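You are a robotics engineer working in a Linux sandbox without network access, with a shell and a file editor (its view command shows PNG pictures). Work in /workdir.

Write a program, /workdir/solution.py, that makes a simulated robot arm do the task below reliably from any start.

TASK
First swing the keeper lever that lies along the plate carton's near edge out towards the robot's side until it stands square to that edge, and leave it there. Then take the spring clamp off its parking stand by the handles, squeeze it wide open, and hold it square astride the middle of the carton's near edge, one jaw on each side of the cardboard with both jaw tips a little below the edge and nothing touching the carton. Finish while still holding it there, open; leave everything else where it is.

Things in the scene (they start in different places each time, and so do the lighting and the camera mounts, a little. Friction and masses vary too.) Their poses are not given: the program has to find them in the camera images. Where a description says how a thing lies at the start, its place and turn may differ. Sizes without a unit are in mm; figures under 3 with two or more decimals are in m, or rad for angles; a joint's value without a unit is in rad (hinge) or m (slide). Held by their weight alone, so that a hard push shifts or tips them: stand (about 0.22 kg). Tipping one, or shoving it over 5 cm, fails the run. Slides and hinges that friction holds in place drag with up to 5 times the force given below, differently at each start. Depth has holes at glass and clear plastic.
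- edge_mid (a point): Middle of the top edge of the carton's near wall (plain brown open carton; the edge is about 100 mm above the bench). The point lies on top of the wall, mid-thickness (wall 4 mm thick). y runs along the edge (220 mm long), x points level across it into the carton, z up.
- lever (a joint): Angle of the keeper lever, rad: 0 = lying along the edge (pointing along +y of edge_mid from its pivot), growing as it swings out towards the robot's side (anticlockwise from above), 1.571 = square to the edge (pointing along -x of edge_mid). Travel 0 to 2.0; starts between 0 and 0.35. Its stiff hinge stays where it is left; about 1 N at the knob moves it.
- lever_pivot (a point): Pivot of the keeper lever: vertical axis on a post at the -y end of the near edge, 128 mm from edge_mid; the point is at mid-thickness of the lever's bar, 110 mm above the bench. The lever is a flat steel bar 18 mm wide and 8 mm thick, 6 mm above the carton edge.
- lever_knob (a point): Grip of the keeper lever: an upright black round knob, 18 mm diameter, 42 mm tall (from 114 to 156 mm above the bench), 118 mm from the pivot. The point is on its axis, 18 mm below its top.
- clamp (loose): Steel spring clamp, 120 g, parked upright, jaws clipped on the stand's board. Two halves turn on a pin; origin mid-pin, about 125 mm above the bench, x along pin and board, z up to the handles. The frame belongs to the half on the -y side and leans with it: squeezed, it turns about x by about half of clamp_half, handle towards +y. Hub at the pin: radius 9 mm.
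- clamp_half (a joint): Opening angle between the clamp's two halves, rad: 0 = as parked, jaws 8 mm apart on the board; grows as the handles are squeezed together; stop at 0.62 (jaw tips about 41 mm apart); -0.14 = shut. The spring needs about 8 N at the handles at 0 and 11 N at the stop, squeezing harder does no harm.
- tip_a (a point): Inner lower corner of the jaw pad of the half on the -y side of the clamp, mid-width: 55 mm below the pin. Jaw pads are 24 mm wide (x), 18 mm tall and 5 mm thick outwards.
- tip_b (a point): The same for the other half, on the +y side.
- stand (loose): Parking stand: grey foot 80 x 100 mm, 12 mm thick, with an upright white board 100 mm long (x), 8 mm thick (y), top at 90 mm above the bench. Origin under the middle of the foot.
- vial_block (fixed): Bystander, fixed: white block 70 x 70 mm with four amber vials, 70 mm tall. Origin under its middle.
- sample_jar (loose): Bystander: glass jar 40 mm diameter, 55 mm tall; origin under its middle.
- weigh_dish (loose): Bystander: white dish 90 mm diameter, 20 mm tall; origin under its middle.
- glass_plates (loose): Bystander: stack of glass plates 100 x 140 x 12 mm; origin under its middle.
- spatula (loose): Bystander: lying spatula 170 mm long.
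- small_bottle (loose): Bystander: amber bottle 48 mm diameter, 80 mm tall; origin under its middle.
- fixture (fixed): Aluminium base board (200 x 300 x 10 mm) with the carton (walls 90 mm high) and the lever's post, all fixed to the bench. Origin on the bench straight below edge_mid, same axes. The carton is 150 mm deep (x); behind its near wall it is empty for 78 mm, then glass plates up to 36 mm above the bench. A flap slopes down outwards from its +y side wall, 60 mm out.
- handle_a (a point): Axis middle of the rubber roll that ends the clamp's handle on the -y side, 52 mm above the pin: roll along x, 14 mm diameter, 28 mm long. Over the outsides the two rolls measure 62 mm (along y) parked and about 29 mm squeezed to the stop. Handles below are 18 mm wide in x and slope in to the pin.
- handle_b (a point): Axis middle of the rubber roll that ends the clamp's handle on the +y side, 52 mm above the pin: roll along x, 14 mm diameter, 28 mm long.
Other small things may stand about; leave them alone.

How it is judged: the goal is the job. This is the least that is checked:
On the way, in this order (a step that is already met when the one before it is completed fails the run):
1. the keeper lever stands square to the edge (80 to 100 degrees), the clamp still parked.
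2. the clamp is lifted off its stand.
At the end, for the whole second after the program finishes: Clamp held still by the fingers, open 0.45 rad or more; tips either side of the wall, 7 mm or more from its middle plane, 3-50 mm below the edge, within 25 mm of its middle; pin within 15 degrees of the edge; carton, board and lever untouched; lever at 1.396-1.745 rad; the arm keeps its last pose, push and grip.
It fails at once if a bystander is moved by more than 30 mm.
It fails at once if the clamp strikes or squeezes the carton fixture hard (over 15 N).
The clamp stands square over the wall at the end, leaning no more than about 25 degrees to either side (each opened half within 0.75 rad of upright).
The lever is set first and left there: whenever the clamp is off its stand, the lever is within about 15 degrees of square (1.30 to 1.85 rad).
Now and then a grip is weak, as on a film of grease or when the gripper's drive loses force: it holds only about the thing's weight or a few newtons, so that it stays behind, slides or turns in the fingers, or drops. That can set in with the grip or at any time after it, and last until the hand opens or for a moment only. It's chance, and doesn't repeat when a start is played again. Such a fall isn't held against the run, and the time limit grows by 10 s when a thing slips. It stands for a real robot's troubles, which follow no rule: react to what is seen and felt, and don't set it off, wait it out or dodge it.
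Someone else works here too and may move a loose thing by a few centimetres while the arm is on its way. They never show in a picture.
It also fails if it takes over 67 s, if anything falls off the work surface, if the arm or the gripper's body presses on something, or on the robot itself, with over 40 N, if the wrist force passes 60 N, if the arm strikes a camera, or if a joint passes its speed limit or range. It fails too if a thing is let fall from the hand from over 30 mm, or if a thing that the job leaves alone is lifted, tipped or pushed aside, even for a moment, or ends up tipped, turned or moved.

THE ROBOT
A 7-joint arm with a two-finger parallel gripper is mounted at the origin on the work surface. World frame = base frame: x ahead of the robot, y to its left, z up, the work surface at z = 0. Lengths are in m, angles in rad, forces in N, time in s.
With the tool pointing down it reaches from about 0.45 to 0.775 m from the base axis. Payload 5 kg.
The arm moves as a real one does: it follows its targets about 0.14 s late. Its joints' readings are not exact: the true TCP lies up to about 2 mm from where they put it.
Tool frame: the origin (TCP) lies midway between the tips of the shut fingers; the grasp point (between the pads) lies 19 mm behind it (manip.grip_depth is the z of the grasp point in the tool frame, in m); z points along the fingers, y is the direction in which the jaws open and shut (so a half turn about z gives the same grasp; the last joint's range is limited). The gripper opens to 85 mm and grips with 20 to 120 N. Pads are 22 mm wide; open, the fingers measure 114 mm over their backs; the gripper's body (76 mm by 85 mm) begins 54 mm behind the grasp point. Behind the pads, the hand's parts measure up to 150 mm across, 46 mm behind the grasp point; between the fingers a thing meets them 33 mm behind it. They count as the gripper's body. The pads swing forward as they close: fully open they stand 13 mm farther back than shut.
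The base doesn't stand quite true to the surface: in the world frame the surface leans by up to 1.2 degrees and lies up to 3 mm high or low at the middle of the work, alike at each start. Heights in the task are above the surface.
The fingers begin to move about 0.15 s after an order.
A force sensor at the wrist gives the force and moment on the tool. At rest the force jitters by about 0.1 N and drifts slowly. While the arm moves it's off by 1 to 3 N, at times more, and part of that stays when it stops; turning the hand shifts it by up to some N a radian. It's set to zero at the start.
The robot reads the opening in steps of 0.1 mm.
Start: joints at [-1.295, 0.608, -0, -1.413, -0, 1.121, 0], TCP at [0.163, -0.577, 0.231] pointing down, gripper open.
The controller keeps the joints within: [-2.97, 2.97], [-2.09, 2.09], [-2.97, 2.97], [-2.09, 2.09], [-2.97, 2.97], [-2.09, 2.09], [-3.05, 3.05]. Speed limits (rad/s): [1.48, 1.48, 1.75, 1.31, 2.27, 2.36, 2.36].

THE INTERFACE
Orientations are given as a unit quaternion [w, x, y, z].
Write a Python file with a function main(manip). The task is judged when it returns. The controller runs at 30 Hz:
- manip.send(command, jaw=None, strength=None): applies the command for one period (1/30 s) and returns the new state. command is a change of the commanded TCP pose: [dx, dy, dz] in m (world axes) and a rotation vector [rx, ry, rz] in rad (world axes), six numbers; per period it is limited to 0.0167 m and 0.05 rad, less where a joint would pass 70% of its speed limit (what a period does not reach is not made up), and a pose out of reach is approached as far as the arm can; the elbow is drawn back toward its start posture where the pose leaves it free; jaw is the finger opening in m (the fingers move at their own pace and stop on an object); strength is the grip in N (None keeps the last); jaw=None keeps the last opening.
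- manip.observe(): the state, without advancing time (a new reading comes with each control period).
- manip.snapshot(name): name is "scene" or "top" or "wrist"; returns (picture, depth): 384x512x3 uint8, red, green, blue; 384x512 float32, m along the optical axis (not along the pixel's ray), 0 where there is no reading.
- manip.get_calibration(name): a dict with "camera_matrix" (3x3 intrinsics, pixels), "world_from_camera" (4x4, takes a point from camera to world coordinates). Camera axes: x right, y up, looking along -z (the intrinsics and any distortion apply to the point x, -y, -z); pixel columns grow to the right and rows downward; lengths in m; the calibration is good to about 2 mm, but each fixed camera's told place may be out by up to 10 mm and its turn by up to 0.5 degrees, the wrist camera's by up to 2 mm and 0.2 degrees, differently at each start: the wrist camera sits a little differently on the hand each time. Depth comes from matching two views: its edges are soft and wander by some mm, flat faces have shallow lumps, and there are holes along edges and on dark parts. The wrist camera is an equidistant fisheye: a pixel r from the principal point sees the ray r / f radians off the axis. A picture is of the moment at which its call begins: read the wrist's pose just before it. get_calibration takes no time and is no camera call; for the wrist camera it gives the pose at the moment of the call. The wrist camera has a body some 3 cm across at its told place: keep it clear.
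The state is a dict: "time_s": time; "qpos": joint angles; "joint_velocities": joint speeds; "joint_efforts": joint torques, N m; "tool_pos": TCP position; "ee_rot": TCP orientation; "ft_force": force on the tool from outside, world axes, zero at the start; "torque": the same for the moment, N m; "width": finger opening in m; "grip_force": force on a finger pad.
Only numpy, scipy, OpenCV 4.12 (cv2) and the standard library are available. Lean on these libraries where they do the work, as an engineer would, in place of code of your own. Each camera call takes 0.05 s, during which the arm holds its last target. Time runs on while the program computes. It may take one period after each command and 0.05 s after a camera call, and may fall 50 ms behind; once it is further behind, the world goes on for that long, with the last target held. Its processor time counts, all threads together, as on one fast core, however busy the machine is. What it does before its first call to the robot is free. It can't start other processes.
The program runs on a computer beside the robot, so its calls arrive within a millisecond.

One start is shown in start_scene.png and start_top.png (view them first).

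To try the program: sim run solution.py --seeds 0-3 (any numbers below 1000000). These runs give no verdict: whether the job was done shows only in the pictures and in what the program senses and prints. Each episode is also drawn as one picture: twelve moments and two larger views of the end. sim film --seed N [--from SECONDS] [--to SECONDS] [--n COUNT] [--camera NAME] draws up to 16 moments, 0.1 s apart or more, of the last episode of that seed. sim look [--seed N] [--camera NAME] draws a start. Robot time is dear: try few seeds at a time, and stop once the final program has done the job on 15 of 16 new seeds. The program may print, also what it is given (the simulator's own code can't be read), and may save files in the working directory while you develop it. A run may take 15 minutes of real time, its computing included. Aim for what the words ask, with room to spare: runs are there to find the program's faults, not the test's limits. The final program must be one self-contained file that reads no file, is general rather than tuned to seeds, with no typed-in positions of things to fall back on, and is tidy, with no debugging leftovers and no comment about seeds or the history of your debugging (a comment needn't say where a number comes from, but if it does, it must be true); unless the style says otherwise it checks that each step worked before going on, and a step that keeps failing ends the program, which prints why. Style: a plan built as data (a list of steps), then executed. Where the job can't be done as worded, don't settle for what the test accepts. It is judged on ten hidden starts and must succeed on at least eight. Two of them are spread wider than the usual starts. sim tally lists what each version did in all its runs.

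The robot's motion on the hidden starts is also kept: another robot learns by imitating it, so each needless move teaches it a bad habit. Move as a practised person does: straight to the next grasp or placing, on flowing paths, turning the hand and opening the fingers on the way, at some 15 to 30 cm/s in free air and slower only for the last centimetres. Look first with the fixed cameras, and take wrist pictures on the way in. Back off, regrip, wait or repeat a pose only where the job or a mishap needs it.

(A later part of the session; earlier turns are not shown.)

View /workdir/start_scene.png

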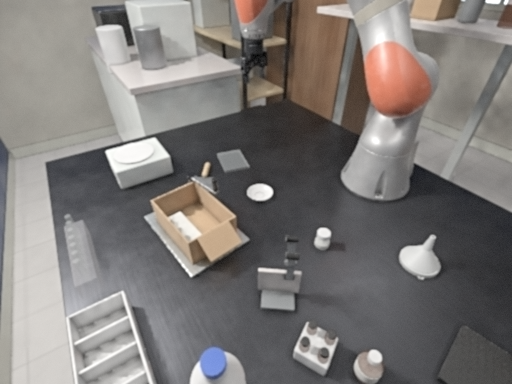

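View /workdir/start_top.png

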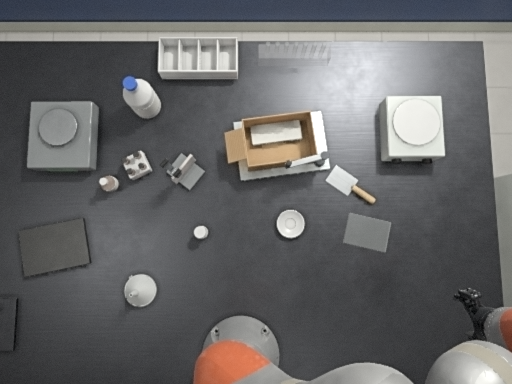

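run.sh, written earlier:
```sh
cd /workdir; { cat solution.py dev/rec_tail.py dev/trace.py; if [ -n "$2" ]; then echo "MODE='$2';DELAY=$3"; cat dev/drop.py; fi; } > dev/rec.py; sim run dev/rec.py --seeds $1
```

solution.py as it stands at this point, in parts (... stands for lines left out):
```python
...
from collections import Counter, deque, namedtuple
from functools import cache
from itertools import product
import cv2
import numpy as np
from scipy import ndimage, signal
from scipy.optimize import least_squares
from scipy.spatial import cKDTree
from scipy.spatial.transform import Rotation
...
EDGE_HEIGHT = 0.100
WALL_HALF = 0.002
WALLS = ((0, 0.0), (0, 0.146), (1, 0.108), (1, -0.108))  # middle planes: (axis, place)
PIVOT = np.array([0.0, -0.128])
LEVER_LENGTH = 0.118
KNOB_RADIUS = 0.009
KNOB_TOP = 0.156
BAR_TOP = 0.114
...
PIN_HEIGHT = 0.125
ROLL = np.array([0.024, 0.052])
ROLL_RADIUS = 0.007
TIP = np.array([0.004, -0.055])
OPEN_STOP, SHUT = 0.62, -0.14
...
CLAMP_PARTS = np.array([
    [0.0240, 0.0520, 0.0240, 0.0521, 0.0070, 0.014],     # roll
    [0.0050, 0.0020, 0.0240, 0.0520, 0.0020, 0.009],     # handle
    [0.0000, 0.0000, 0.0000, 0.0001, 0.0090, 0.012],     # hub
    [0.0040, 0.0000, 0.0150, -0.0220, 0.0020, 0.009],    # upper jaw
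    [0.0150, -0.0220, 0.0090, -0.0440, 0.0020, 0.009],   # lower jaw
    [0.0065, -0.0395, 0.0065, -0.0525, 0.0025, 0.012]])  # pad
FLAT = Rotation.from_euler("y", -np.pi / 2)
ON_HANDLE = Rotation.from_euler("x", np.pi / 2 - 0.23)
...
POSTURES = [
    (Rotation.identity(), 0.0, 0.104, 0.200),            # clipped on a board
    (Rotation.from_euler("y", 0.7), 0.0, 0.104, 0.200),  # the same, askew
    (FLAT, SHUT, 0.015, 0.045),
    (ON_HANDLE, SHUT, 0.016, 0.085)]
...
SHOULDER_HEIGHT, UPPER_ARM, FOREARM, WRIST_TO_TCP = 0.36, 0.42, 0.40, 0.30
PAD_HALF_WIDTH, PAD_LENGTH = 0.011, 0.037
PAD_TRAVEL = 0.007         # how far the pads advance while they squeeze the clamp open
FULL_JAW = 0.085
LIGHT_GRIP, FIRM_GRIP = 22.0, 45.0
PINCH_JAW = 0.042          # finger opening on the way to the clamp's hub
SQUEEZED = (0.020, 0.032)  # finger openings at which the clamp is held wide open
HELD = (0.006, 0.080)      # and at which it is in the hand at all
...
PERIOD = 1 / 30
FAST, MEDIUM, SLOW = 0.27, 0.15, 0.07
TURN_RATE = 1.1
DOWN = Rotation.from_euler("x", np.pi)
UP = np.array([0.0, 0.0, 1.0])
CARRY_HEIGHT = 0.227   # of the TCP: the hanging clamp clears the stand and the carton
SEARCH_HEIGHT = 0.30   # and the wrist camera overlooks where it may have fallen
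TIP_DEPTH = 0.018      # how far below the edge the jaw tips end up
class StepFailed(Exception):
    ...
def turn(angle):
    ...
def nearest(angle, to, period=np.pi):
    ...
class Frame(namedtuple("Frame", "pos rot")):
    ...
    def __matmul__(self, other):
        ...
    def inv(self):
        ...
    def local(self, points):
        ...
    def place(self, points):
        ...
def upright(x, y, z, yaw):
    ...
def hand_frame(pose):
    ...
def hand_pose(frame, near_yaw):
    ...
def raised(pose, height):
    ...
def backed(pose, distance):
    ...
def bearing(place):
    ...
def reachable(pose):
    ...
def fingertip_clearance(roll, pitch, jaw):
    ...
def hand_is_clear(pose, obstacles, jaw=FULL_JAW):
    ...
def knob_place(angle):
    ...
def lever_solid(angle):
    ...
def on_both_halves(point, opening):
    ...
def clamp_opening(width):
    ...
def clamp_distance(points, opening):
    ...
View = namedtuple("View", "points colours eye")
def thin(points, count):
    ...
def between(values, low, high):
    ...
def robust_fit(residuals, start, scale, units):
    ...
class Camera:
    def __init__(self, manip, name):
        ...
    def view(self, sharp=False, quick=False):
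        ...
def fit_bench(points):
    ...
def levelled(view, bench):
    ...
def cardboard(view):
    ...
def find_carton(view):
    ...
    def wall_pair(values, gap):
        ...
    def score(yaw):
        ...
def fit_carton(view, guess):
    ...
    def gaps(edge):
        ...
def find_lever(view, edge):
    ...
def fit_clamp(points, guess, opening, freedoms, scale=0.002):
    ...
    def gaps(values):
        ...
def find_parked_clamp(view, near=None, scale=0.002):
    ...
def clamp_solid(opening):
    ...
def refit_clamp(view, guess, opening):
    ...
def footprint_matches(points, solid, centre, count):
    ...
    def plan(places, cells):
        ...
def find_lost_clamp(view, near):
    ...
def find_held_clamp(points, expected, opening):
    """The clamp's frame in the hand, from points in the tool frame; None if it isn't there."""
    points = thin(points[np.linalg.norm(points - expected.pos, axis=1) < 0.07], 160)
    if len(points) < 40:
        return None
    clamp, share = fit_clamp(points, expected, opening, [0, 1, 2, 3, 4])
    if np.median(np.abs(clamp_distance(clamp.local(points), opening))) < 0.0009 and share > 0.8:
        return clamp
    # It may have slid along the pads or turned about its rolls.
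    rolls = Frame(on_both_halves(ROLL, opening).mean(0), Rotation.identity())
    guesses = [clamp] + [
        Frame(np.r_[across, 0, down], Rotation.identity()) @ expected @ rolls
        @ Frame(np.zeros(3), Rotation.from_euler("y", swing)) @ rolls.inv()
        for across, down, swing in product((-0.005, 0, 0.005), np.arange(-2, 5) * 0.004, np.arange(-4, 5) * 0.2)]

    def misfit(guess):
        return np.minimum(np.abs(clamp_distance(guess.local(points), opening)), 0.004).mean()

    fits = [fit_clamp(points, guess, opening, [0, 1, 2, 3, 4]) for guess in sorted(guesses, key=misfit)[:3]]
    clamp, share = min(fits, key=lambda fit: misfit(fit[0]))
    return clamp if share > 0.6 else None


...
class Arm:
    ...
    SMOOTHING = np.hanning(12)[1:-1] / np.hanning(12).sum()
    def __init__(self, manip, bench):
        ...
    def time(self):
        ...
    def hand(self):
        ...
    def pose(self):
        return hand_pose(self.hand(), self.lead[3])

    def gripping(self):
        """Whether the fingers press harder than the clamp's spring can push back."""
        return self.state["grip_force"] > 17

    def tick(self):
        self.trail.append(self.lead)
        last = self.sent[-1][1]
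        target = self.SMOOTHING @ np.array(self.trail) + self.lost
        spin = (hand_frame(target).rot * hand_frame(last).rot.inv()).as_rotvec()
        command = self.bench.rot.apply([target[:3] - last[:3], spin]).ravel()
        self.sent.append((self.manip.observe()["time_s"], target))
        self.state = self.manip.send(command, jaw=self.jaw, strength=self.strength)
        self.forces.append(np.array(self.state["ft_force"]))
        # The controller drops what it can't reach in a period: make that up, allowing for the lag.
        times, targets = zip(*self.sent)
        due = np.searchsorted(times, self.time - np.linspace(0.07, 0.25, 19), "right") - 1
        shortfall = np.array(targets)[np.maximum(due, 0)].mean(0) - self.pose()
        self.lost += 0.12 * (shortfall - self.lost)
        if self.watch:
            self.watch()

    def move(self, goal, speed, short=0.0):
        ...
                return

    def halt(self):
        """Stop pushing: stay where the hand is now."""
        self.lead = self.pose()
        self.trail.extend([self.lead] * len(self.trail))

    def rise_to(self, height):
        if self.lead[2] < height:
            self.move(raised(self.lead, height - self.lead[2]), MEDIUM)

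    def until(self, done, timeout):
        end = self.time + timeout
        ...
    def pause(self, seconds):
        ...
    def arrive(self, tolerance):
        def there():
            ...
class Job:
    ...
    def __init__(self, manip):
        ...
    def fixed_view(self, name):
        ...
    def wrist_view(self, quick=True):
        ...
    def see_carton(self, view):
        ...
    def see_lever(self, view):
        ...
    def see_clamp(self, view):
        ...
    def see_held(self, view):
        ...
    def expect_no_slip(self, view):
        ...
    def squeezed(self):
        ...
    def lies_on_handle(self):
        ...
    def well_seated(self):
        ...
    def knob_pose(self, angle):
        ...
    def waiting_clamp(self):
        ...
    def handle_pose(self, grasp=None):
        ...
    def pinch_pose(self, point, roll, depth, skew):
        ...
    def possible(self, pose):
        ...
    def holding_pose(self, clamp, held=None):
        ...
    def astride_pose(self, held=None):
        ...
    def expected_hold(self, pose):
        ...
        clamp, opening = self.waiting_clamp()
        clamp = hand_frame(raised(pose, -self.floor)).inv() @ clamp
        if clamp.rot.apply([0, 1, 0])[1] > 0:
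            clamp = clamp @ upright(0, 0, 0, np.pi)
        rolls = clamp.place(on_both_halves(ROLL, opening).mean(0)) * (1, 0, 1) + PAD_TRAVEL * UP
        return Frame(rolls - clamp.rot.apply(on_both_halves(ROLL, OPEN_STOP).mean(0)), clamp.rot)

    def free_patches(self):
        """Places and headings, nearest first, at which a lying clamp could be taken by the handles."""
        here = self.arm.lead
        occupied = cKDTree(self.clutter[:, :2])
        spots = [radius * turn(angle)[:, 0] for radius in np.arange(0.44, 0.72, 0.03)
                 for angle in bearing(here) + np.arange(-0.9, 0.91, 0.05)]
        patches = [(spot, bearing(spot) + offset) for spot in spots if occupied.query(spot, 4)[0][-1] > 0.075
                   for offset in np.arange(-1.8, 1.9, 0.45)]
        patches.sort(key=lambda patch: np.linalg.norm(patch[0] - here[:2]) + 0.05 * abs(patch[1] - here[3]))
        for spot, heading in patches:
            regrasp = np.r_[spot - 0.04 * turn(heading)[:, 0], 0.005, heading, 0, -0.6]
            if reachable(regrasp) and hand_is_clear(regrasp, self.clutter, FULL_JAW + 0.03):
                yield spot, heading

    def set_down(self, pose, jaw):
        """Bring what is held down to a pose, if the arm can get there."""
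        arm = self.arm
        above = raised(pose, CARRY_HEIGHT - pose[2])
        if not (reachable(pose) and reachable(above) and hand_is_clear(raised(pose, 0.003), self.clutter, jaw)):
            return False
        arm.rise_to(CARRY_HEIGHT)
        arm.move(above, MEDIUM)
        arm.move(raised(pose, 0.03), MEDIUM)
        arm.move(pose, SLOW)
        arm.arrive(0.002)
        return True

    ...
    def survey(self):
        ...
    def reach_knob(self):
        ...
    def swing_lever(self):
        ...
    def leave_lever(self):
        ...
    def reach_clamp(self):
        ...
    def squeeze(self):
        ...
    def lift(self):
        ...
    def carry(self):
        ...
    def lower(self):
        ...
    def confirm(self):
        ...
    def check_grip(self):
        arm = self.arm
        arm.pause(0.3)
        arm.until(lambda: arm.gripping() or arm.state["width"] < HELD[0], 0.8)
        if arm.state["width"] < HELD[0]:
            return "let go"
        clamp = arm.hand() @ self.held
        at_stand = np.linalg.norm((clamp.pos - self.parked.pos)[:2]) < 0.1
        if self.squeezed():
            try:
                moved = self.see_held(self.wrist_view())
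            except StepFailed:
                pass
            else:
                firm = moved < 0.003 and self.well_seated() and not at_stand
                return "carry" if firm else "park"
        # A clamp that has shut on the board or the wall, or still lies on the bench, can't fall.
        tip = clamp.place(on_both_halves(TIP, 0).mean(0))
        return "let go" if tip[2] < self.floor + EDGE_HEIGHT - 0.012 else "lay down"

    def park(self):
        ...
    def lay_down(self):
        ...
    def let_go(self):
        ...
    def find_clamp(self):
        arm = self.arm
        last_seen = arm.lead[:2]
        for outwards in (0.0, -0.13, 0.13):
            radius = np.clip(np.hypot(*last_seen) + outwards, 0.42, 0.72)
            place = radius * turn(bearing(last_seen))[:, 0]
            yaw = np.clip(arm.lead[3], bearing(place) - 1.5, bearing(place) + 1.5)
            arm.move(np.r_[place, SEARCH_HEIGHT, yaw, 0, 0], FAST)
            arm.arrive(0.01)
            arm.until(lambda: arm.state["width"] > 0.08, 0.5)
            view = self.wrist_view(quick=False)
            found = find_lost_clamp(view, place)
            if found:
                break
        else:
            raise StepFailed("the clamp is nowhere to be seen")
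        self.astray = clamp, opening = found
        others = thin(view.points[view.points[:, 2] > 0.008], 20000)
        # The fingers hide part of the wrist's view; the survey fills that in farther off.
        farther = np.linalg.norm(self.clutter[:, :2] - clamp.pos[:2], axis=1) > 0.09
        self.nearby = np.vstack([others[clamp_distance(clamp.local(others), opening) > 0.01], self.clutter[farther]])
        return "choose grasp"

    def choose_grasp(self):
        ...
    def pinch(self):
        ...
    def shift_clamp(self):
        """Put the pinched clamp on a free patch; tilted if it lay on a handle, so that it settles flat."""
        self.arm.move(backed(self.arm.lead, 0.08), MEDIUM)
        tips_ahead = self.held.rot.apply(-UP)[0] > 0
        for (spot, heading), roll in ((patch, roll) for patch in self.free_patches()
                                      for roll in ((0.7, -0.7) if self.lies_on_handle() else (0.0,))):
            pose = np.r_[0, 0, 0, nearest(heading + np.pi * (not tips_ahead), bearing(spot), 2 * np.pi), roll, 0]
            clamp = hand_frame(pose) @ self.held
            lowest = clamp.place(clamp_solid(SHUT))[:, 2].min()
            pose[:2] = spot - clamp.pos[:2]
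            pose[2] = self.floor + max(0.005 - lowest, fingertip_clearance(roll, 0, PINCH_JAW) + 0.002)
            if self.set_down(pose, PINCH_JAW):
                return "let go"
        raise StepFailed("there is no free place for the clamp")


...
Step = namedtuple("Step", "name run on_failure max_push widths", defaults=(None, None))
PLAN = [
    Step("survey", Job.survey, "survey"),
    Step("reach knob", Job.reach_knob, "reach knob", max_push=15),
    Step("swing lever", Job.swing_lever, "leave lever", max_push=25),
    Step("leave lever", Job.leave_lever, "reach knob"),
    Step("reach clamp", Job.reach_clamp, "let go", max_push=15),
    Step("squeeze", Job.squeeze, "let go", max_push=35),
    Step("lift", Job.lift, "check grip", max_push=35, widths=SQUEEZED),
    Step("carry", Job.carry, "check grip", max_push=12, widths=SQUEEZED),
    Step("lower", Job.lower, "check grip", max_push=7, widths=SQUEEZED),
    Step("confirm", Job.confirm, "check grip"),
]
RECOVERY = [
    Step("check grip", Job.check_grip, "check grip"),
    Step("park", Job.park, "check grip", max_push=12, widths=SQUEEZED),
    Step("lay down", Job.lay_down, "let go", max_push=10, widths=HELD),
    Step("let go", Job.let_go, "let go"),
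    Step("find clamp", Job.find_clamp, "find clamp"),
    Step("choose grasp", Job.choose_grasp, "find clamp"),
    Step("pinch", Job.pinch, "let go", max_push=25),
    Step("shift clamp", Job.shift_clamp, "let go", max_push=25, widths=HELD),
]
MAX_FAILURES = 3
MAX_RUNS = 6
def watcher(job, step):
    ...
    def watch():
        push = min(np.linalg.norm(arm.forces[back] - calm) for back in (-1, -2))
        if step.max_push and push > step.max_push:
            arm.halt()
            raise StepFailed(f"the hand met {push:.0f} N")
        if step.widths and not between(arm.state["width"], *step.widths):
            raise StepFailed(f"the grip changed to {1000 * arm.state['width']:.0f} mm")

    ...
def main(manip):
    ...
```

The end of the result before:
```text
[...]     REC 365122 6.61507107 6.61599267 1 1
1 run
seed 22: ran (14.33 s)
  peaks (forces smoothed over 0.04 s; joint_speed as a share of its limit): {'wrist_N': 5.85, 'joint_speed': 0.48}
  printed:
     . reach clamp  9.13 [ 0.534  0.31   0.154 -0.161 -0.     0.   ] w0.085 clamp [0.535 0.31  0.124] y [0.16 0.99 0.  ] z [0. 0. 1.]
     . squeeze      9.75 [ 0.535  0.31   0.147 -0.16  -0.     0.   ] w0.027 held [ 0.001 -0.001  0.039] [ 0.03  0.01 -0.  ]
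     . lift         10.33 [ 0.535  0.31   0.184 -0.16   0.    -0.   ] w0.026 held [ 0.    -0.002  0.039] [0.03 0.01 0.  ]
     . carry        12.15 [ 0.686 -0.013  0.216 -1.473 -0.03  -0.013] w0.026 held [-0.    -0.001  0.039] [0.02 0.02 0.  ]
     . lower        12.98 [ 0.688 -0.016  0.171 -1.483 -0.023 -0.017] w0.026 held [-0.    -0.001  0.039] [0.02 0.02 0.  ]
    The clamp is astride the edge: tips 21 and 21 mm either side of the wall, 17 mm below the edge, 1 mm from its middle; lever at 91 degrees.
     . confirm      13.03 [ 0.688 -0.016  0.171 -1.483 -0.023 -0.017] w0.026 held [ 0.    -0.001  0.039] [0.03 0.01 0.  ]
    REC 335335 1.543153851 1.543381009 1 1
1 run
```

```bash
cd /workdir; python3 - <<'E'
s=open('solution.py').read()
def rep(a,b):
    global s
    assert a in s,a
    s=s.replace(a,b)
def cut(a,b,new):
    global s
    i=s.index(a);j=s.index(b,i);s=s[:i]+new+s[j:]
rep("< 0.0009 and share","< 0.0008 and share")
cut("    def free_patches","    def set_down",'''    def free_patches(self, tips_ahead=True):
        """Places and hand yaws, nearest first, that leave a lying clamp ready to be taken by the handles."""
        here = self.arm.lead
        occupied = cKDTree(self.clutter[:, :2])
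        spots = [radius * turn(angle)[:, 0] for radius in np.arange(0.44, 0.72, 0.03)
                 for angle in bearing(here) + np.arange(-0.9, 0.91, 0.05)]
        patches = [(spot, bearing(spot) + offset, bearing(spot) + nearest(offset + np.pi * (not tips_ahead), 0, 2 * np.pi))
                   for spot in spots if occupied.query(spot, 4)[0][-1] > 0.075
                   for offset in np.arange(-1.8, 1.9, 0.45)]
        patches.sort(key=lambda patch: np.linalg.norm(patch[0] - here[:2]) + 0.05 * abs(patch[2] - here[3]))
        for spot, heading, yaw in patches:
            regrasp = np.r_[spot - 0.04 * turn(heading)[:, 0], 0.005, heading, 0, -0.6]
            if reachable(regrasp) and hand_is_clear(regrasp, self.clutter, FULL_JAW + 0.03):
                yield spot, yaw

''')
cut("        tips_ahead = self.held.rot","        raise StepFailed(\"there is no free place for the clamp\")",'''        for spot, yaw in self.free_patches(tips_ahead=self.held.rot.apply(-UP)[0] > 0):
            for roll in (0.97, -0.97) if self.lies_on_handle() else (0.0,):
                pose = np.r_[0, 0, 0, yaw, roll, 0]
                clamp = hand_frame(pose) @ self.held
                lowest = clamp.place(clamp_solid(SHUT))[:, 2].min()
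                pose[:2] = spot - clamp.pos[:2]
                pose[2] = self.floor + max(0.005 - lowest, fingertip_clearance(roll, 0, PINCH_JAW) + 0.002)
                if self.set_down(pose, PINCH_JAW):
                    return "let go"
''')
cut("    def halt","    def rise_to",'''    def stop_at(self, pose):
        """Drop the rest of the way at once."""
        self.lead = pose
        self.trail.extend([pose] * len(self.trail))

''')
rep('''    def tick(self):''','''    def smoothed(self):
        return self.SMOOTHING @ np.array(self.trail)

    def tick(self):''')
rep("target = self.SMOOTHING @ np.array(self.trail) + self.lost","target = self.smoothed() + self.lost")
rep("arm.halt()","arm.stop_at(arm.pose())")
rep('''*step.widths):
''','''*step.widths):
            arm.stop_at(arm.smoothed())
''')
rep('''        tip = clamp.place(on_both_halves(TIP, 0).mean(0))
        return "let go" if tip[2] < self.floor + EDGE_HEIGHT - 0.012 else "lay down"
''','''        tip_height = clamp.place(on_both_halves(TIP, 0).mean(0))[2] - self.floor
        clipped = tip_height < 0.087 and clamp.rot.apply(UP)[2] > 0.9
        return "let go" if clipped or tip_height < 0.03 else "lay down"
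''')
rep('''        self.astray = clamp, opening = found
''','''        self.astray = clamp, opening = found
        if opening != SHUT and np.linalg.norm(clamp.pos[:2] - self.edge[:2]) > 0.12:
            self.parked = upright(*clamp.pos[:2], PIN_HEIGHT, bearing(clamp.rot.apply([1, 0, 0])))
''')
open('solution.py','w').write(s)
E
sed -n '/^# -* moving/,$p' solution.py; awk 'length>120' solution.py
F="survey|knob|lever  |drawn";  bash dev/run.sh 21-21 drop 0.15 | grep -v -E "$F"; bash dev/run.sh 22-22 drop 2.9 | grep -v -E "$F"
```

```text
# ---------------------------------------------------------------- moving

class Arm:
    """Leads the hand along straight legs; a moving average rounds the corners between them."""

    SMOOTHING = np.hanning(12)[1:-1] / np.hanning(12).sum()

    def __init__(self, manip, bench):
        self.manip, self.bench = manip, bench
        self.state = manip.observe()
        self.jaw, self.strength = FULL_JAW, LIGHT_GRIP
        self.watch = None
        self.lead = hand_pose(self.hand(), 0.0)
        self.trail = deque([self.lead] * len(self.SMOOTHING), len(self.SMOOTHING))
        self.sent = deque([(self.time - 1, self.lead)], 20)
        self.lost = np.zeros(6)
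        self.forces = deque([np.array(self.state["ft_force"])], 10)

    @property
    def time(self):
        return self.state["time_s"]

    def hand(self):
        w, x, y, z = self.state["ee_rot"]
        return self.bench.inv() @ Frame(np.array(self.state["tool_pos"]), Rotation.from_quat([x, y, z, w]))

    def pose(self):
        return hand_pose(self.hand(), self.lead[3])

    def gripping(self):
        """Whether the fingers press harder than the clamp's spring can push back."""
        return self.state["grip_force"] > 17

    def smoothed(self):
        return self.SMOOTHING @ np.array(self.trail)

    def tick(self):
        self.trail.append(self.lead)
        last = self.sent[-1][1]
        target = self.smoothed() + self.lost
        spin = (hand_frame(target).rot * hand_frame(last).rot.inv()).as_rotvec()
        command = self.bench.rot.apply([target[:3] - last[:3], spin]).ravel()
        self.sent.append((self.manip.observe()["time_s"], target))
        self.state = self.manip.send(command, jaw=self.jaw, strength=self.strength)
        self.forces.append(np.array(self.state["ft_force"]))
        # The controller drops what it can't reach in a period: make that up, allowing for the lag.
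        times, targets = zip(*self.sent)
        due = np.searchsorted(times, self.time - np.linspace(0.07, 0.25, 19), "right") - 1
        shortfall = np.array(targets)[np.maximum(due, 0)].mean(0) - self.pose()
        self.lost += 0.12 * (shortfall - self.lost)
        if self.watch:
            self.watch()

    def move(self, goal, speed, short=0.0):
        """Lead the hand to a pose, or to `short` of it, and return while it is still under way."""
        while True:
            way = goal - self.lead
            distance = np.linalg.norm(way[:3])
            if short and distance <= short:
                return
            periods = max(distance / speed, np.linalg.norm(way[3:]) / TURN_RATE) / PERIOD
            self.lead = self.lead + way / max(periods, 1.0)
            self.tick()
            if periods <= 1:
                return

    def stop_at(self, pose):
        """Drop the rest of the way at once."""
        self.lead = pose
        self.trail.extend([pose] * len(self.trail))

    def rise_to(self, height):
        if self.lead[2] < height:
            self.move(raised(self.lead, height - self.lead[2]), MEDIUM)

    def until(self, done, timeout):
        end = self.time + timeout
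        while not done():
            if self.time > end:
                return False
            self.tick()
        return True

    def pause(self, seconds):
        self.until(lambda: False, seconds)

    def arrive(self, tolerance):
        def there():
            miss = self.pose() - self.lead
            return np.linalg.norm(miss[:3]) < tolerance and np.linalg.norm(miss[3:]) < 10 * tolerance

        if not self.until(there, 2.0):
            raise StepFailed("the hand did not get to its place")


# ---------------------------------------------------------------- the job

class Job:
    """What is known of the scene, and the steps that the plan is made of."""

    def __init__(self, manip):
        self.manip = manip
        self.cameras = {name: Camera(manip, name) for name in ("top", "scene", "wrist")}
        self.arm = None
        self.floor = 0.0      # height of the bench as the wrist camera last saw it
        self.clutter = None   # points of everything that stays where it is on the bench
        self.nearby = None    # the same round a clamp that has got away, without it
        self.edge = None      # edge_mid: [x, y, yaw]
        self.lever = None
        self.parked = None    # the clamp's frame on its stand
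        self.astray = None    # its frame and opening once it has got away from there
        self.grasp = None     # rough yaw, and pitch, of the hand that takes it
        self.held = None      # its frame in the hand
        self.release_jaw = FULL_JAW

    # -------- looking

    def fixed_view(self, name):
        view = self.cameras[name].view()
        return levelled(view, fit_bench(view.points))

    def wrist_view(self, quick=True):
        """What the wrist camera sees, the hand itself left out, with heights above the bench."""
        self.arm.state = self.manip.observe()
        view = levelled(self.cameras["wrist"].view(sharp=True, quick=quick), self.arm.bench)
        heights = view.points[::5, 2]
        counts, bins = np.histogram(heights, 30, (self.floor - 0.007, self.floor + 0.007))
        if counts.sum() > 200:
            self.floor = np.median(heights[np.abs(heights - bins[counts.argmax()]) < 0.003])
        x, y, z = self.arm.hand().local(view.points).T
        between_pads = (np.abs(y) < self.arm.state["width"] / 2 - 0.004) & (z > -PAD_LENGTH)
        keep = between_pads | (z > 0.003) | (np.abs(x) > 0.015 - 0.4 * z) | (np.abs(y) > 0.085)
        return View(view.points[keep] - self.floor * UP, view.colours[keep], view.eye - self.floor * UP)

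    def see_carton(self, view):
        edge = fit_carton(view, self.edge)
        if edge is not None:
            self.edge = edge
        return edge is not None

    def see_lever(self, view):
        lever = find_lever(view, self.edge)
        if lever is not None:
            self.lever = lever
        return lever is not None

    def see_clamp(self, view):
        if self.astray:
            clamp, score = refit_clamp(view, *self.astray)
            if score > 0.45:
                self.astray = clamp, self.astray[1]
            return score > 0.45
        clamp = find_parked_clamp(view, self.parked.pos)
        self.parked = clamp or self.parked
        return clamp is not None

    def see_held(self, view):
        """Measure the clamp in the hand; gives how far its tips have moved there since the last look."""
        points = view.points[view.points[:, 2] > 0.007] + self.floor * UP
        held = find_held_clamp(self.arm.hand().local(points), self.held, clamp_opening(self.arm.state["width"]))
        if held is None:
            raise StepFailed("the clamp is not to be seen in the hand")
        tips = on_both_halves(TIP, OPEN_STOP)
        moved = np.linalg.norm(held.place(tips) - self.held.place(tips), axis=1).max()
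        self.held = held
        return moved

    def expect_no_slip(self, view):
        moved = self.see_held(view)
        if moved > 0.005:
            raise StepFailed(f"the clamp has slipped by {1000 * moved:.0f} mm")

    def squeezed(self):
        return between(self.arm.state["width"], *SQUEEZED)

    def lies_on_handle(self):
        return abs(self.astray[0].rot.apply([0, 1, 0])[2]) > 0.5

    def well_seated(self):
        """Whether a fair length of the rolls lies on the pads, clear of the fingertips."""
        axis = on_both_halves(ROLL, OPEN_STOP).mean(0) + np.outer(np.linspace(-0.014, 0.014, 15), [1, 0, 0])
        x, _, z = self.held.place(axis).T
        return ((np.abs(x) < PAD_HALF_WIDTH) & between(z, -PAD_LENGTH, -0.005)).sum() >= 4

    # -------- hand poses

    def knob_pose(self, angle):
        """The hand round the knob, jaws across the bar; it leans in where the arm can't come so close."""
        place = self.edge[:2] + turn(self.edge[2]) @ knob_place(angle)
        yaw = self.edge[2] + angle - np.pi / 2
        radius = np.linalg.norm(place)
        lean = max(0.0, 0.44 - radius) / WRIST_TO_TCP
        tilt = Rotation.from_rotvec(lean * np.r_[-place[1], place[0], 0] / radius)
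        rot = tilt * Rotation.from_euler("z", yaw) * DOWN
        knob = np.r_[place, self.floor + KNOB_TOP - 0.014]
        return hand_pose(Frame(knob - self.manip.grip_depth * rot.apply(UP), rot), yaw)

    def waiting_clamp(self):
        return self.astray or (self.parked, 0.0)

    def handle_pose(self, grasp=None):
        """The open hand with the rolls between its pads, its fingertips clear of the bench."""
        clamp, opening = self.waiting_clamp()
        rough_yaw, pitch = grasp or self.grasp
        across = clamp.rot.apply([0, 1, 0])
        yaw = nearest(bearing(across) - np.pi / 2, rough_yaw)
        roll = np.arctan(across[2] / (across[:2] @ turn(yaw)[:, 1]))
        rolls = clamp.place(on_both_halves(ROLL, opening).mean(0))
        # The open pads stand farther back, so the hand goes deeper where there is room.
        pose = backed(np.r_[rolls, yaw, roll, pitch], self.manip.grip_depth - PAD_TRAVEL * (rolls[2] > 0.04))
        pose[2] = self.floor + max(pose[2], fingertip_clearance(roll, pitch, FULL_JAW))
        return pose

    def pinch_pose(self, point, roll, depth, skew):
        """The hand above a point of the lying clamp, jaws across the clamp's length."""
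        clamp = self.astray[0]
        yaw = nearest(bearing(clamp.rot.apply(UP)), bearing(clamp.pos)) + skew
        pose = backed(np.r_[clamp.place(np.array(point)), yaw, roll, 0], -depth)
        pose[2] = self.floor + max(pose[2], fingertip_clearance(roll, 0, PINCH_JAW))
        return pose

    def possible(self, pose):
        return reachable(pose) and hand_is_clear(pose, self.clutter, SQUEEZED[1])

    def holding_pose(self, clamp, held=None):
        """The hand pose that puts the held clamp at a frame, either way round, with the least turn."""
        clamp = Frame(clamp.pos + self.floor * UP, clamp.rot)
        poses = [hand_pose(clamp @ upright(0, 0, 0, way_round) @ (held or self.held).inv(), bearing(clamp.pos))
                 for way_round in (0, np.pi)]
        return min(poses, key=lambda pose: abs(pose[3] - self.arm.lead[3]) + 10 * (not self.possible(pose)))

    def astride_pose(self, held=None):
        pin_height = EDGE_HEIGHT - TIP_DEPTH - on_both_halves(TIP, OPEN_STOP)[0, 2]
        return self.holding_pose(upright(*self.edge[:2], pin_height, self.edge[2] + np.pi / 2), held)

    def expected_hold(self, pose):
        """The frame that the waiting clamp takes in a hand that squeezes it at `pose`."""
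        clamp, opening = self.waiting_clamp()
        clamp = hand_frame(raised(pose, -self.floor)).inv() @ clamp
        if clamp.rot.apply([0, 1, 0])[1] > 0:
            clamp = clamp @ upright(0, 0, 0, np.pi)
        rolls = clamp.place(on_both_halves(ROLL, opening).mean(0)) * (1, 0, 1) + PAD_TRAVEL * UP
        return Frame(rolls - clamp.rot.apply(on_both_halves(ROLL, OPEN_STOP).mean(0)), clamp.rot)

    def free_patches(self, tips_ahead=True):
        """Places and hand yaws, nearest first, that leave a lying clamp ready to be taken by the handles."""
        here = self.arm.lead
        occupied = cKDTree(self.clutter[:, :2])
        spots = [radius * turn(angle)[:, 0] for radius in np.arange(0.44, 0.72, 0.03)
                 for angle in bearing(here) + np.arange(-0.9, 0.91, 0.05)]
        patches = [(spot, bearing(spot) + offset, bearing(spot) + nearest(offset + np.pi * (not tips_ahead), 0, 2 * np.pi))
                   for spot in spots if occupied.query(spot, 4)[0][-1] > 0.075
                   for offset in np.arange(-1.8, 1.9, 0.45)]
        patches.sort(key=lambda patch: np.linalg.norm(patch[0] - here[:2]) + 0.05 * abs(patch[2] - here[3]))
        for spot, heading, yaw in patches:
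            regrasp = np.r_[spot - 0.04 * turn(heading)[:, 0], 0.005, heading, 0, -0.6]
            if reachable(regrasp) and hand_is_clear(regrasp, self.clutter, FULL_JAW + 0.03):
                yield spot, yaw

    def set_down(self, pose, jaw):
        """Bring what is held down to a pose, if the arm can get there."""
        arm = self.arm
        above = raised(pose, CARRY_HEIGHT - pose[2])
        if not (reachable(pose) and reachable(above) and hand_is_clear(raised(pose, 0.003), self.clutter, jaw)):
            return False
        arm.rise_to(CARRY_HEIGHT)
        arm.move(above, MEDIUM)
        arm.move(raised(pose, 0.03), MEDIUM)
        arm.move(pose, SLOW)
        arm.arrive(0.002)
        return True

    # -------- steps of the job

    def survey(self):
        top, scene = self.fixed_view("top"), self.fixed_view("scene")
        bench = fit_bench(self.cameras["wrist"].view(quick=True).points)
        self.edge = find_carton(top)
        if not self.see_lever(top):
            raise StepFailed("no lever in view")
        self.parked = find_parked_clamp(scene, scale=0.004) or find_parked_clamp(top, scale=0.004)
        if self.parked is None:
            raise StepFailed("no clamp in view")
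        standing = top.points[between(top.points[:, 2], 0.009, 0.3)]
        lever = (np.linalg.norm(standing[:, :2] - self.edge[:2], axis=1) < 0.11) & (standing[:, 2] > EDGE_HEIGHT + 0.004)
        clamp = (np.linalg.norm(standing[:, :2] - self.parked.pos[:2], axis=1) < 0.08) & (standing[:, 2] > 0.095)
        self.clutter = standing[~lever & ~clamp]
        self.grasp = (self.edge[2], 0.0)
        self.arm = Arm(self.manip, bench)

    def reach_knob(self):
        arm = self.arm
        arm.jaw = 0.05
        arm.rise_to(KNOB_TOP + 0.03)
        arm.move(raised(self.knob_pose(self.lever), 0.075), FAST, short=0.02)
        view = self.wrist_view()
        seen = self.see_carton(view)
        self.see_lever(view)
        arm.move(raised(self.knob_pose(self.lever), 0.04), MEDIUM)
        view = self.wrist_view()
        if not ((self.see_carton(view) or seen) and self.see_lever(view)):
            raise StepFailed("the carton and its lever are not under the hand")
        arm.move(raised(self.knob_pose(self.lever), 0.02), MEDIUM)
        arm.move(self.knob_pose(self.lever), SLOW)
        # The pads only cage the knob: it is pushed round, and free to shift a little between them.
        arm.jaw = 2 * KNOB_RADIUS + 0.003
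        arm.arrive(0.006)

    def swing_lever(self):
        end = np.pi / 2 + np.sign(np.pi / 2 - self.lever) * 0.003 / LEVER_LENGTH
        for angle in np.linspace(self.lever, end, int(abs(end - self.lever) / 0.034) + 2)[1:]:
            self.arm.move(self.knob_pose(angle), MEDIUM)
        self.arm.arrive(0.004)

    def leave_lever(self):
        self.arm.jaw = FULL_JAW
        self.arm.rise_to(KNOB_TOP + 0.045)
        if not self.see_lever(self.wrist_view()):
            raise StepFailed("the lever is not in view")
        if abs(self.lever - np.pi / 2) > 0.09:
            raise StepFailed(f"the lever stands at {np.degrees(self.lever):.0f} degrees")
        self.clutter = np.vstack([self.clutter, upright(*self.edge[:2], 0, self.edge[2]).place(lever_solid(self.lever))])
< truncated lines 323-430 >
... 1.0
        for spot, heading in self.free_patches():
            pose = np.r_[spot + 0.05 * turn(heading)[:, 0], self.floor + 0.014, heading, 0, pitch]
            pose[:3] -= hand_frame(pose).rot.apply(tip)
            if self.set_down(pose, FULL_JAW):
                return "let go"
        raise StepFailed("there is no free place to lay the clamp down")

    def let_go(self):
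        arm = self.arm
        arm.jaw = self.release_jaw
        if arm.lead[2] < CARRY_HEIGHT - 0.02:
            arm.until(lambda: arm.state["width"] > self.release_jaw - 0.006, 1.0)
            arm.move(backed(arm.lead, 0.06), MEDIUM)
        arm.rise_to(CARRY_HEIGHT)
        arm.jaw = self.release_jaw = FULL_JAW
        return "find clamp"

    def find_clamp(self):
        arm = self.arm
        last_seen = arm.lead[:2]
        for outwards in (0.0, -0.13, 0.13):
            radius = np.clip(np.hypot(*last_seen) + outwards, 0.42, 0.72)
            place = radius * turn(bearing(last_seen))[:, 0]
            yaw = np.clip(arm.lead[3], bearing(place) - 1.5, bearing(place) + 1.5)
            arm.move(np.r_[place, SEARCH_HEIGHT, yaw, 0, 0], FAST)
            arm.arrive(0.01)
            arm.until(lambda: arm.state["width"] > 0.08, 0.5)
            view = self.wrist_view(quick=False)
            found = find_lost_clamp(view, place)
            if found:
                break
        else:
            raise StepFailed("the clamp is nowhere to be seen")
        self.astray = clamp, opening = found
        if opening != SHUT and np.linalg.norm(clamp.pos[:2] - self.edge[:2]) > 0.12:
            self.parked = upright(*clamp.pos[:2], PIN_HEIGHT, bearing(clamp.rot.apply([1, 0, 0])))
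        others = thin(view.points[view.points[:, 2] > 0.008], 20000)
        # The fingers hide part of the wrist's view; the survey fills that in farther off.
        farther = np.linalg.norm(self.clutter[:, :2] - clamp.pos[:2], axis=1) > 0.09
        self.nearby = np.vstack([others[clamp_distance(clamp.local(others), opening) > 0.01], self.clutter[farther]])
        return "choose grasp"

    def choose_grasp(self):
        """Share the clamp's tilt between the hand's pitch now and its pitch over the carton."""
        clamp = self.astray[0]
        if self.lies_on_handle():
            return "pinch"
        options = []
        for way_round in (0, np.pi):
            yaw = nearest(bearing(clamp.rot.apply([0, 1, 0])) - np.pi / 2 + way_round, bearing(clamp.pos), 2 * np.pi)
            for pitch in np.radians(np.arange(-50, 51, 10)):
                pose = self.handle_pose((yaw, pitch))
                held = self.expected_hold(pose)
                towards_tips = held.rot.apply(-UP)
                swing = np.arctan2(towards_tips[0], towards_tips[2])
                # Swung away from the wrist camera, the clamp would be hidden by the fingers.
                if (-0.25 < swing < 1.45 and hand_is_clear(pose, self.nearby)
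                        and reachable(pose) and reachable(backed(pose, 0.085))
                        and self.possible(self.astride_pose(held))):
                    options.append((np.hypot(swing, pitch) + 0.1 * abs(yaw - self.arm.lead[3]), yaw, pitch))
        if not options:
            return "pinch"
        self.grasp = min(options)[1:]
        return "reach clamp"

    def pinch(self):
        """Take a lying clamp wherever there is room, when its handles can't be squeezed as it lies."""
        arm = self.arm
        points = [-distance * UP for distance in (0.0, 0.015, 0.03, 0.045)]
        if self.lies_on_handle():
            points.append(max(on_both_halves(ROLL, SHUT), key=lambda roll: self.astray[0].place(roll)[2]))
        for roll, depth, skew, point in product((0, 0.4, -0.4), (0.011, 0.003), (0, 0.25, -0.25), points):
            hold = point, roll, depth, skew
            pose = self.pinch_pose(*hold)
            if self.astray[1] == SHUT and reachable(pose) and hand_is_clear(pose, self.nearby, PINCH_JAW):
                break
        else:
            raise StepFailed("the clamp is where the hand can't take it")
        arm.jaw = self.release_jaw = PINCH_JAW
        arm.move(backed(pose, 0.17), FAST)
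        arm.move(backed(pose, 0.08), MEDIUM)
        self.see_clamp(self.wrist_view())
        arm.move(backed(self.pinch_pose(*hold), 0.045), MEDIUM)
        arm.move(self.pinch_pose(*hold), SLOW)
        arm.arrive(0.003)
        arm.jaw, arm.strength = 0.0, LIGHT_GRIP
        if not arm.until(arm.gripping, 1.0) or arm.state["width"] < HELD[0]:
            raise StepFailed("the fingers did not close on the clamp")
        # The closing pads have turned the clamp square to themselves.
        self.held = hand_frame(raised(self.pinch_pose(point, 0, depth, 0), -self.floor)).inv() @ self.astray[0]
        return "shift clamp"

    def shift_clamp(self):
        """Put the pinched clamp on a free patch; tilted if it lay on a handle, so that it settles flat."""
        self.arm.move(backed(self.arm.lead, 0.08), MEDIUM)
        for spot, yaw in self.free_patches(tips_ahead=self.held.rot.apply(-UP)[0] > 0):
            for roll in (0.97, -0.97) if self.lies_on_handle() else (0.0,):
                pose = np.r_[0, 0, 0, yaw, roll, 0]
                clamp = hand_frame(pose) @ self.held
                lowest = clamp.place(clamp_solid(SHUT))[:, 2].min()
                pose[:2] = spot - clamp.pos[:2]
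                pose[2] = self.floor + max(0.005 - lowest, fingertip_clearance(roll, 0, PINCH_JAW) + 0.002)
                if self.set_down(pose, PINCH_JAW):
                    return "let go"
        raise StepFailed("there is no free place for the clamp")


# ---------------------------------------------------------------- the plan

# A step is stopped if the force on the hand changes by more than `max_push`,
# or if the finger opening leaves the range `widths`.
Step = namedtuple("Step", "name run on_failure max_push widths", defaults=(None, None))

PLAN = [
    Step("survey", Job.survey, "survey"),
    Step("reach knob", Job.reach_knob, "reach knob", max_push=15),
    Step("swing lever", Job.swing_lever, "leave lever", max_push=25),
    Step("leave lever", Job.leave_lever, "reach knob"),
    Step("reach clamp", Job.reach_clamp, "let go", max_push=15),
    Step("squeeze", Job.squeeze, "let go", max_push=35),
    Step("lift", Job.lift, "check grip", max_push=35, widths=SQUEEZED),
    Step("carry", Job.carry, "check grip", max_push=12, widths=SQUEEZED),
    Step("lower", Job.lower, "check grip", max_push=7, widths=SQUEEZED),
    Step("confirm", Job.confirm, "check grip"),
]
RECOVERY = [
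    Step("check grip", Job.check_grip, "check grip"),
    Step("park", Job.park, "check grip", max_push=12, widths=SQUEEZED),
    Step("lay down", Job.lay_down, "let go", max_push=10, widths=HELD),
    Step("let go", Job.let_go, "let go"),
    Step("find clamp", Job.find_clamp, "find clamp"),
    Step("choose grasp", Job.choose_grasp, "find clamp"),
    Step("pinch", Job.pinch, "let go", max_push=25),
    Step("shift clamp", Job.shift_clamp, "let go", max_push=25, widths=HELD),
]
MAX_FAILURES = 3
MAX_RUNS = 6


def watcher(job, step):
    """The check that runs in every control period of a step."""
    arm = job.arm
    calm = np.median(arm.forces, axis=0)

    def watch():
        push = min(np.linalg.norm(arm.forces[back] - calm) for back in (-1, -2))
        if step.max_push and push > step.max_push:
            arm.stop_at(arm.pose())
            raise StepFailed(f"the hand met {push:.0f} N")
        if step.widths and not between(arm.state["width"], *step.widths):
            arm.stop_at(arm.smoothed())
            raise StepFailed(f"the grip changed to {1000 * arm.state['width']:.0f} mm")

    return watch


def main(manip):
    job = Job(manip)
    steps = {step.name: step for step in PLAN + RECOVERY}
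    following = {step.name: after.name for step, after in zip(PLAN, PLAN[1:])}
    runs, failures = Counter(), Counter()
    name = PLAN[0].name
    while name:
        step = steps[name]
        runs[name] += 1
        if runs[name] > MAX_RUNS:
            print(f"Giving up: {MAX_RUNS} rounds of '{name}' have not helped.")
            return
        if job.arm:
            job.arm.watch = watcher(job, step)
        try:
            name = step.run(job) or following.get(name)
        except StepFailed as failure:
            failures[name] += 1
            print(f"'{name}' failed: {failure}.")
            if failures[name] >= MAX_FAILURES:
                print(f"Giving up: '{name}' has failed {MAX_FAILURES} times.")
                return
            name = step.on_failure
        around = (points[:, 2] > max(0.008, clamp.pos[2] - 0.025)) & (clamp_distance(clamp.local(points), opening) < 0.01)
        patches = [(spot, bearing(spot) + offset, bearing(spot) + nearest(offset + np.pi * (not tips_ahead), 0, 2 * np.pi))
        lever = (np.linalg.norm(standing[:, :2] - self.edge[:2], axis=1) < 0.11) & (standing[:, 2] > EDGE_HEIGHT + 0.004)
        self.clutter = np.vstack([self.clutter, upright(*self.edge[:2], 0, self.edge[2]).place(lever_solid(self.lever))])
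seed 21: stopped at 67.00 s: out of time (67.0 s, 1.73 s of it while the program computed)
  peaks (forces smoothed over 0.04 s; joint_speed as a share of its limit): {'wrist_N': 35.26, 'joint_speed': 0.67}
  printed:
     . reach clamp  9.03 [ 0.453  0.373  0.154  0.698 -0.     0.   ] w0.085 clamp [0.453 0.373 0.125] y [-0.64  0.77  0.  ] z [0. 0. 1.]
     . squeeze      9.64 [ 0.453  0.373  0.148  0.698 -0.     0.   ] w0.027 held [ 0.001 -0.     0.039] [ 0.01  0.01 -0.  ]
     . lift         10.01 [ 0.453  0.373  0.162  0.698 -0.     0.   ] w0.037 held [ 0.001 -0.     0.039] [ 0.01  0.01 -0.  ]
    'lift' failed: the grip changed to 37 mm.
     . check grip   10.61 [ 0.453  0.373  0.18   0.698  0.    -0.   ] w0.066 held [ 0.001 -0.     0.039] [ 0.01  0.01 -0.  ]
     . lay down     10.64 [ 0.454  0.374  0.181  0.698  0.    -0.002] w0.061 held [ 0.001 -0.     0.039] [ 0.01  0.01 -0.  ]
    'lay down' failed: the hand met 41 N.
     . let go       11.54 [ 0.454  0.374  0.204  0.698 -0.    -0.002] w0.085 held [ 0.001 -0.     0.039] [ 0.01  0.01 -0.  ]
     . find clamp   12.46 [ 0.454  0.374  0.291  0.698 -0.    -0.001] w0.085 clamp [0.539 0.276 0.023] y [-0.15  0.16  0.98] z [ 0.67 -0.71  0.22]
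     . choose grasp 12.46 [ 0.454  0.374  0.291  0.698 -0.    -0.001] w0.085 [-0.22  0.  ]
     . pinch        16.01 [ 0.539  0.277  0.009 -0.816  0.    -0.   ] w0.025 held [ 0.     0.    -0.011] [1.04 1.05 1.3 ]
     . shift clamp  20.55 [ 0.411  0.209  0.026 -0.867 -0.97   0.   ] w0.025 held [ 0.     0.    -0.011] [1.04 1.05 1.3 ]
     . let go       22.35 [ 0.449  0.241  0.184 -0.867 -0.97  -0.   ] w0.042 held [ 0.     0.    -0.011] [1.04 1.05 1.3 ]
     . find clamp   23.73 [ 0.449  0.241  0.293 -0.867 -0.097  0.   ] w0.085 clamp [0.406 0.204 0.023] y [-0.12  0.18  0.98] z [ 0.55 -0.81  0.22]
     . choose grasp 23.73 [ 0.449  0.241  0.293 -0.867 -0.097  0.   ] w0.085 [-0.22  0.  ]
     . pinch        26.38 [ 0.407  0.203  0.01  -0.911  0.     0.   ] w0.025 held [ 0.     0.    -0.011] [1.04 1.06 1.29]
     . shift clamp  30.72 [ 0.387  0.19   0.026 -0.879 -0.97  -0.   ] w0.025 held [ 0.     0.    -0.011] [1.04 1.06 1.29]
     . let go       32.52 [ 0.425  0.222  0.185 -0.879 -0.97  -0.   ] w0.042 held [ 0.     0.    -0.011] [1.04 1.06 1.29]
     . find clamp   33.94 [ 0.425  0.222  0.293 -0.879 -0.098  0.   ] w0.085 clamp [0.382 0.184 0.023] y [-0.08  0.21  0.97] z [ 0.56 -0.8   0.22]
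     . choose grasp 33.94 [ 0.425  0.222  0.293 -0.879 -0.098  0.   ] w0.085 [-0.22  0.  ]
     . pinch        36.59 [ 0.383  0.184  0.01  -0.962  0.    -0.   ] w0.025 held [ 0.     0.    -0.011] [1.04 1.05 1.29]
     . shift clamp  40.92 [ 0.389  0.185  0.026 -0.894 -0.97   0.   ] w0.025 held [ 0.     0.    -0.011] [1.04 1.05 1.29]
     . let go       42.76 [ 0.428  0.216  0.185 -0.894 -0.97  -0.   ] w0.042 held [ 0.     0.    -0.011] [1.04 1.05 1.29]
     . find clamp   44.10 [ 0.428  0.216  0.293 -0.894 -0.098  0.   ] w0.085 clamp [0.387 0.18  0.023] y [-0.09  0.22  0.97] z [ 0.63 -0.74  0.22]
     . choose grasp 44.10 [ 0.428  0.216  0.293 -0.894 -0.098  0.   ] w0.085 [-0.22  0.  ]
     . pinch        46.75 [ 0.388  0.18   0.01  -0.888  0.    -0.   ] w0.025 held [ 0.     0.    -0.011] [1.01 1.07 1.26]
     . shift clamp  51.08 [ 0.392  0.18   0.026 -0.907 -0.97   0.   ] w0.025 held [ 0.     0.    -0.011] [1.01 1.07 1.26]
     . let go       52.88 [ 0.431  0.21   0.185 -0.907 -0.97  -0.   ] w0.042 held [ 0.     0.    -0.011] [1.01 1.07 1.26]
     . find clamp   54.29 [ 0.431  0.21   0.293 -0.907 -0.098  0.   ] w0.085 clamp [0.389 0.174 0.023] y [-0.1   0.2   0.97] z [ 0.62 -0.75  0.22]
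     . choose grasp 54.29 [ 0.431  0.21   0.293 -0.907 -0.098  0.   ] w0.085 [-0.22  0.  ]
     . pinch        56.94 [ 0.389  0.174  0.01  -0.894  0.    -0.   ] w0.025 held [ 0.     0.    -0.011] [1.01 1.06 1.27]
     . shift clamp  61.31 [ 0.394  0.174  0.026 -0.922 -0.97   0.   ] w0.025 held [ 0.     0.    -0.011] [1.01 1.06 1.27]
     . let go       63.14 [ 0.434  0.204  0.185 -0.922 -0.97  -0.   ] w0.042 held [ 0.     0.    -0.011] [1.01 1.06 1.27]
     . find clamp   64.57 [ 0.434  0.204  0.293 -0.922 -0.097  0.   ] w0.085 clamp [0.391 0.169 0.023] y [-0.11  0.19  0.98] z [ 0.54 -0.82  0.22]
     . choose grasp 64.57 [ 0.434  0.204  0.293 -0.922 -0.097  0.   ] w0.085 [-0.22  0.  ]
    REC 365122 6.737011165 6.737175423 1 1
1 run
seed 22: ran (16.67 s)
  peaks (forces smoothed over 0.04 s; joint_speed as a share of its limit): {'wrist_N': 5.85, 'joint_speed': 0.48}
  printed:
     . reach clamp  9.13 [ 0.534  0.31   0.154 -0.161 -0.     0.   ] w0.085 clamp [0.535 0.31  0.124] y [0.16 0.99 0.  ] z [0. 0. 1.]
     . squeeze      9.75 [ 0.535  0.31   0.147 -0.16  -0.     0.   ] w0.027 held [ 0.001 -0.001  0.039] [ 0.03  0.01 -0.  ]
     . lift         10.33 [ 0.535  0.31   0.184 -0.16   0.    -0.   ] w0.026 held [ 0.    -0.002  0.039] [0.03 0.01 0.  ]
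     . carry        12.15 [ 0.686 -0.013  0.216 -1.473 -0.03  -0.013] w0.026 held [-0.    -0.001  0.039] [0.02 0.02 0.  ]
     . lower        12.85 [ 0.688 -0.016  0.173 -1.483 -0.024 -0.017] w0.037 held [-0.    -0.001  0.039] [0.02 0.02 0.  ]
    'lower' failed: the grip changed to 37 mm.
     . check grip   13.77 [ 0.688 -0.016  0.17  -1.483 -0.023 -0.017] w0.026 held [-0.    -0.     0.039] [0.01 0.01 0.  ]
     . carry        14.48 [ 0.688 -0.016  0.215 -1.483 -0.009 -0.012] w0.026 held [ 0.    -0.     0.039] [0.01 0.01 0.  ]
     . lower        15.32 [ 0.688 -0.016  0.171 -1.485 -0.007 -0.012] w0.026 held [ 0.    -0.     0.039] [0.01 0.01 0.  ]
    The clamp is astride the edge: tips 21 and 20 mm either side of the wall, 17 mm below the edge, 1 mm from its middle; lever at 91 degrees.
     . confirm      15.37 [ 0.688 -0.016  0.171 -1.485 -0.007 -0.012] w0.026 held [-0.    -0.     0.039] [0.   0.01 0.  ]
    REC 335335 1.503387518 1.504649666 1 1
1 run
```

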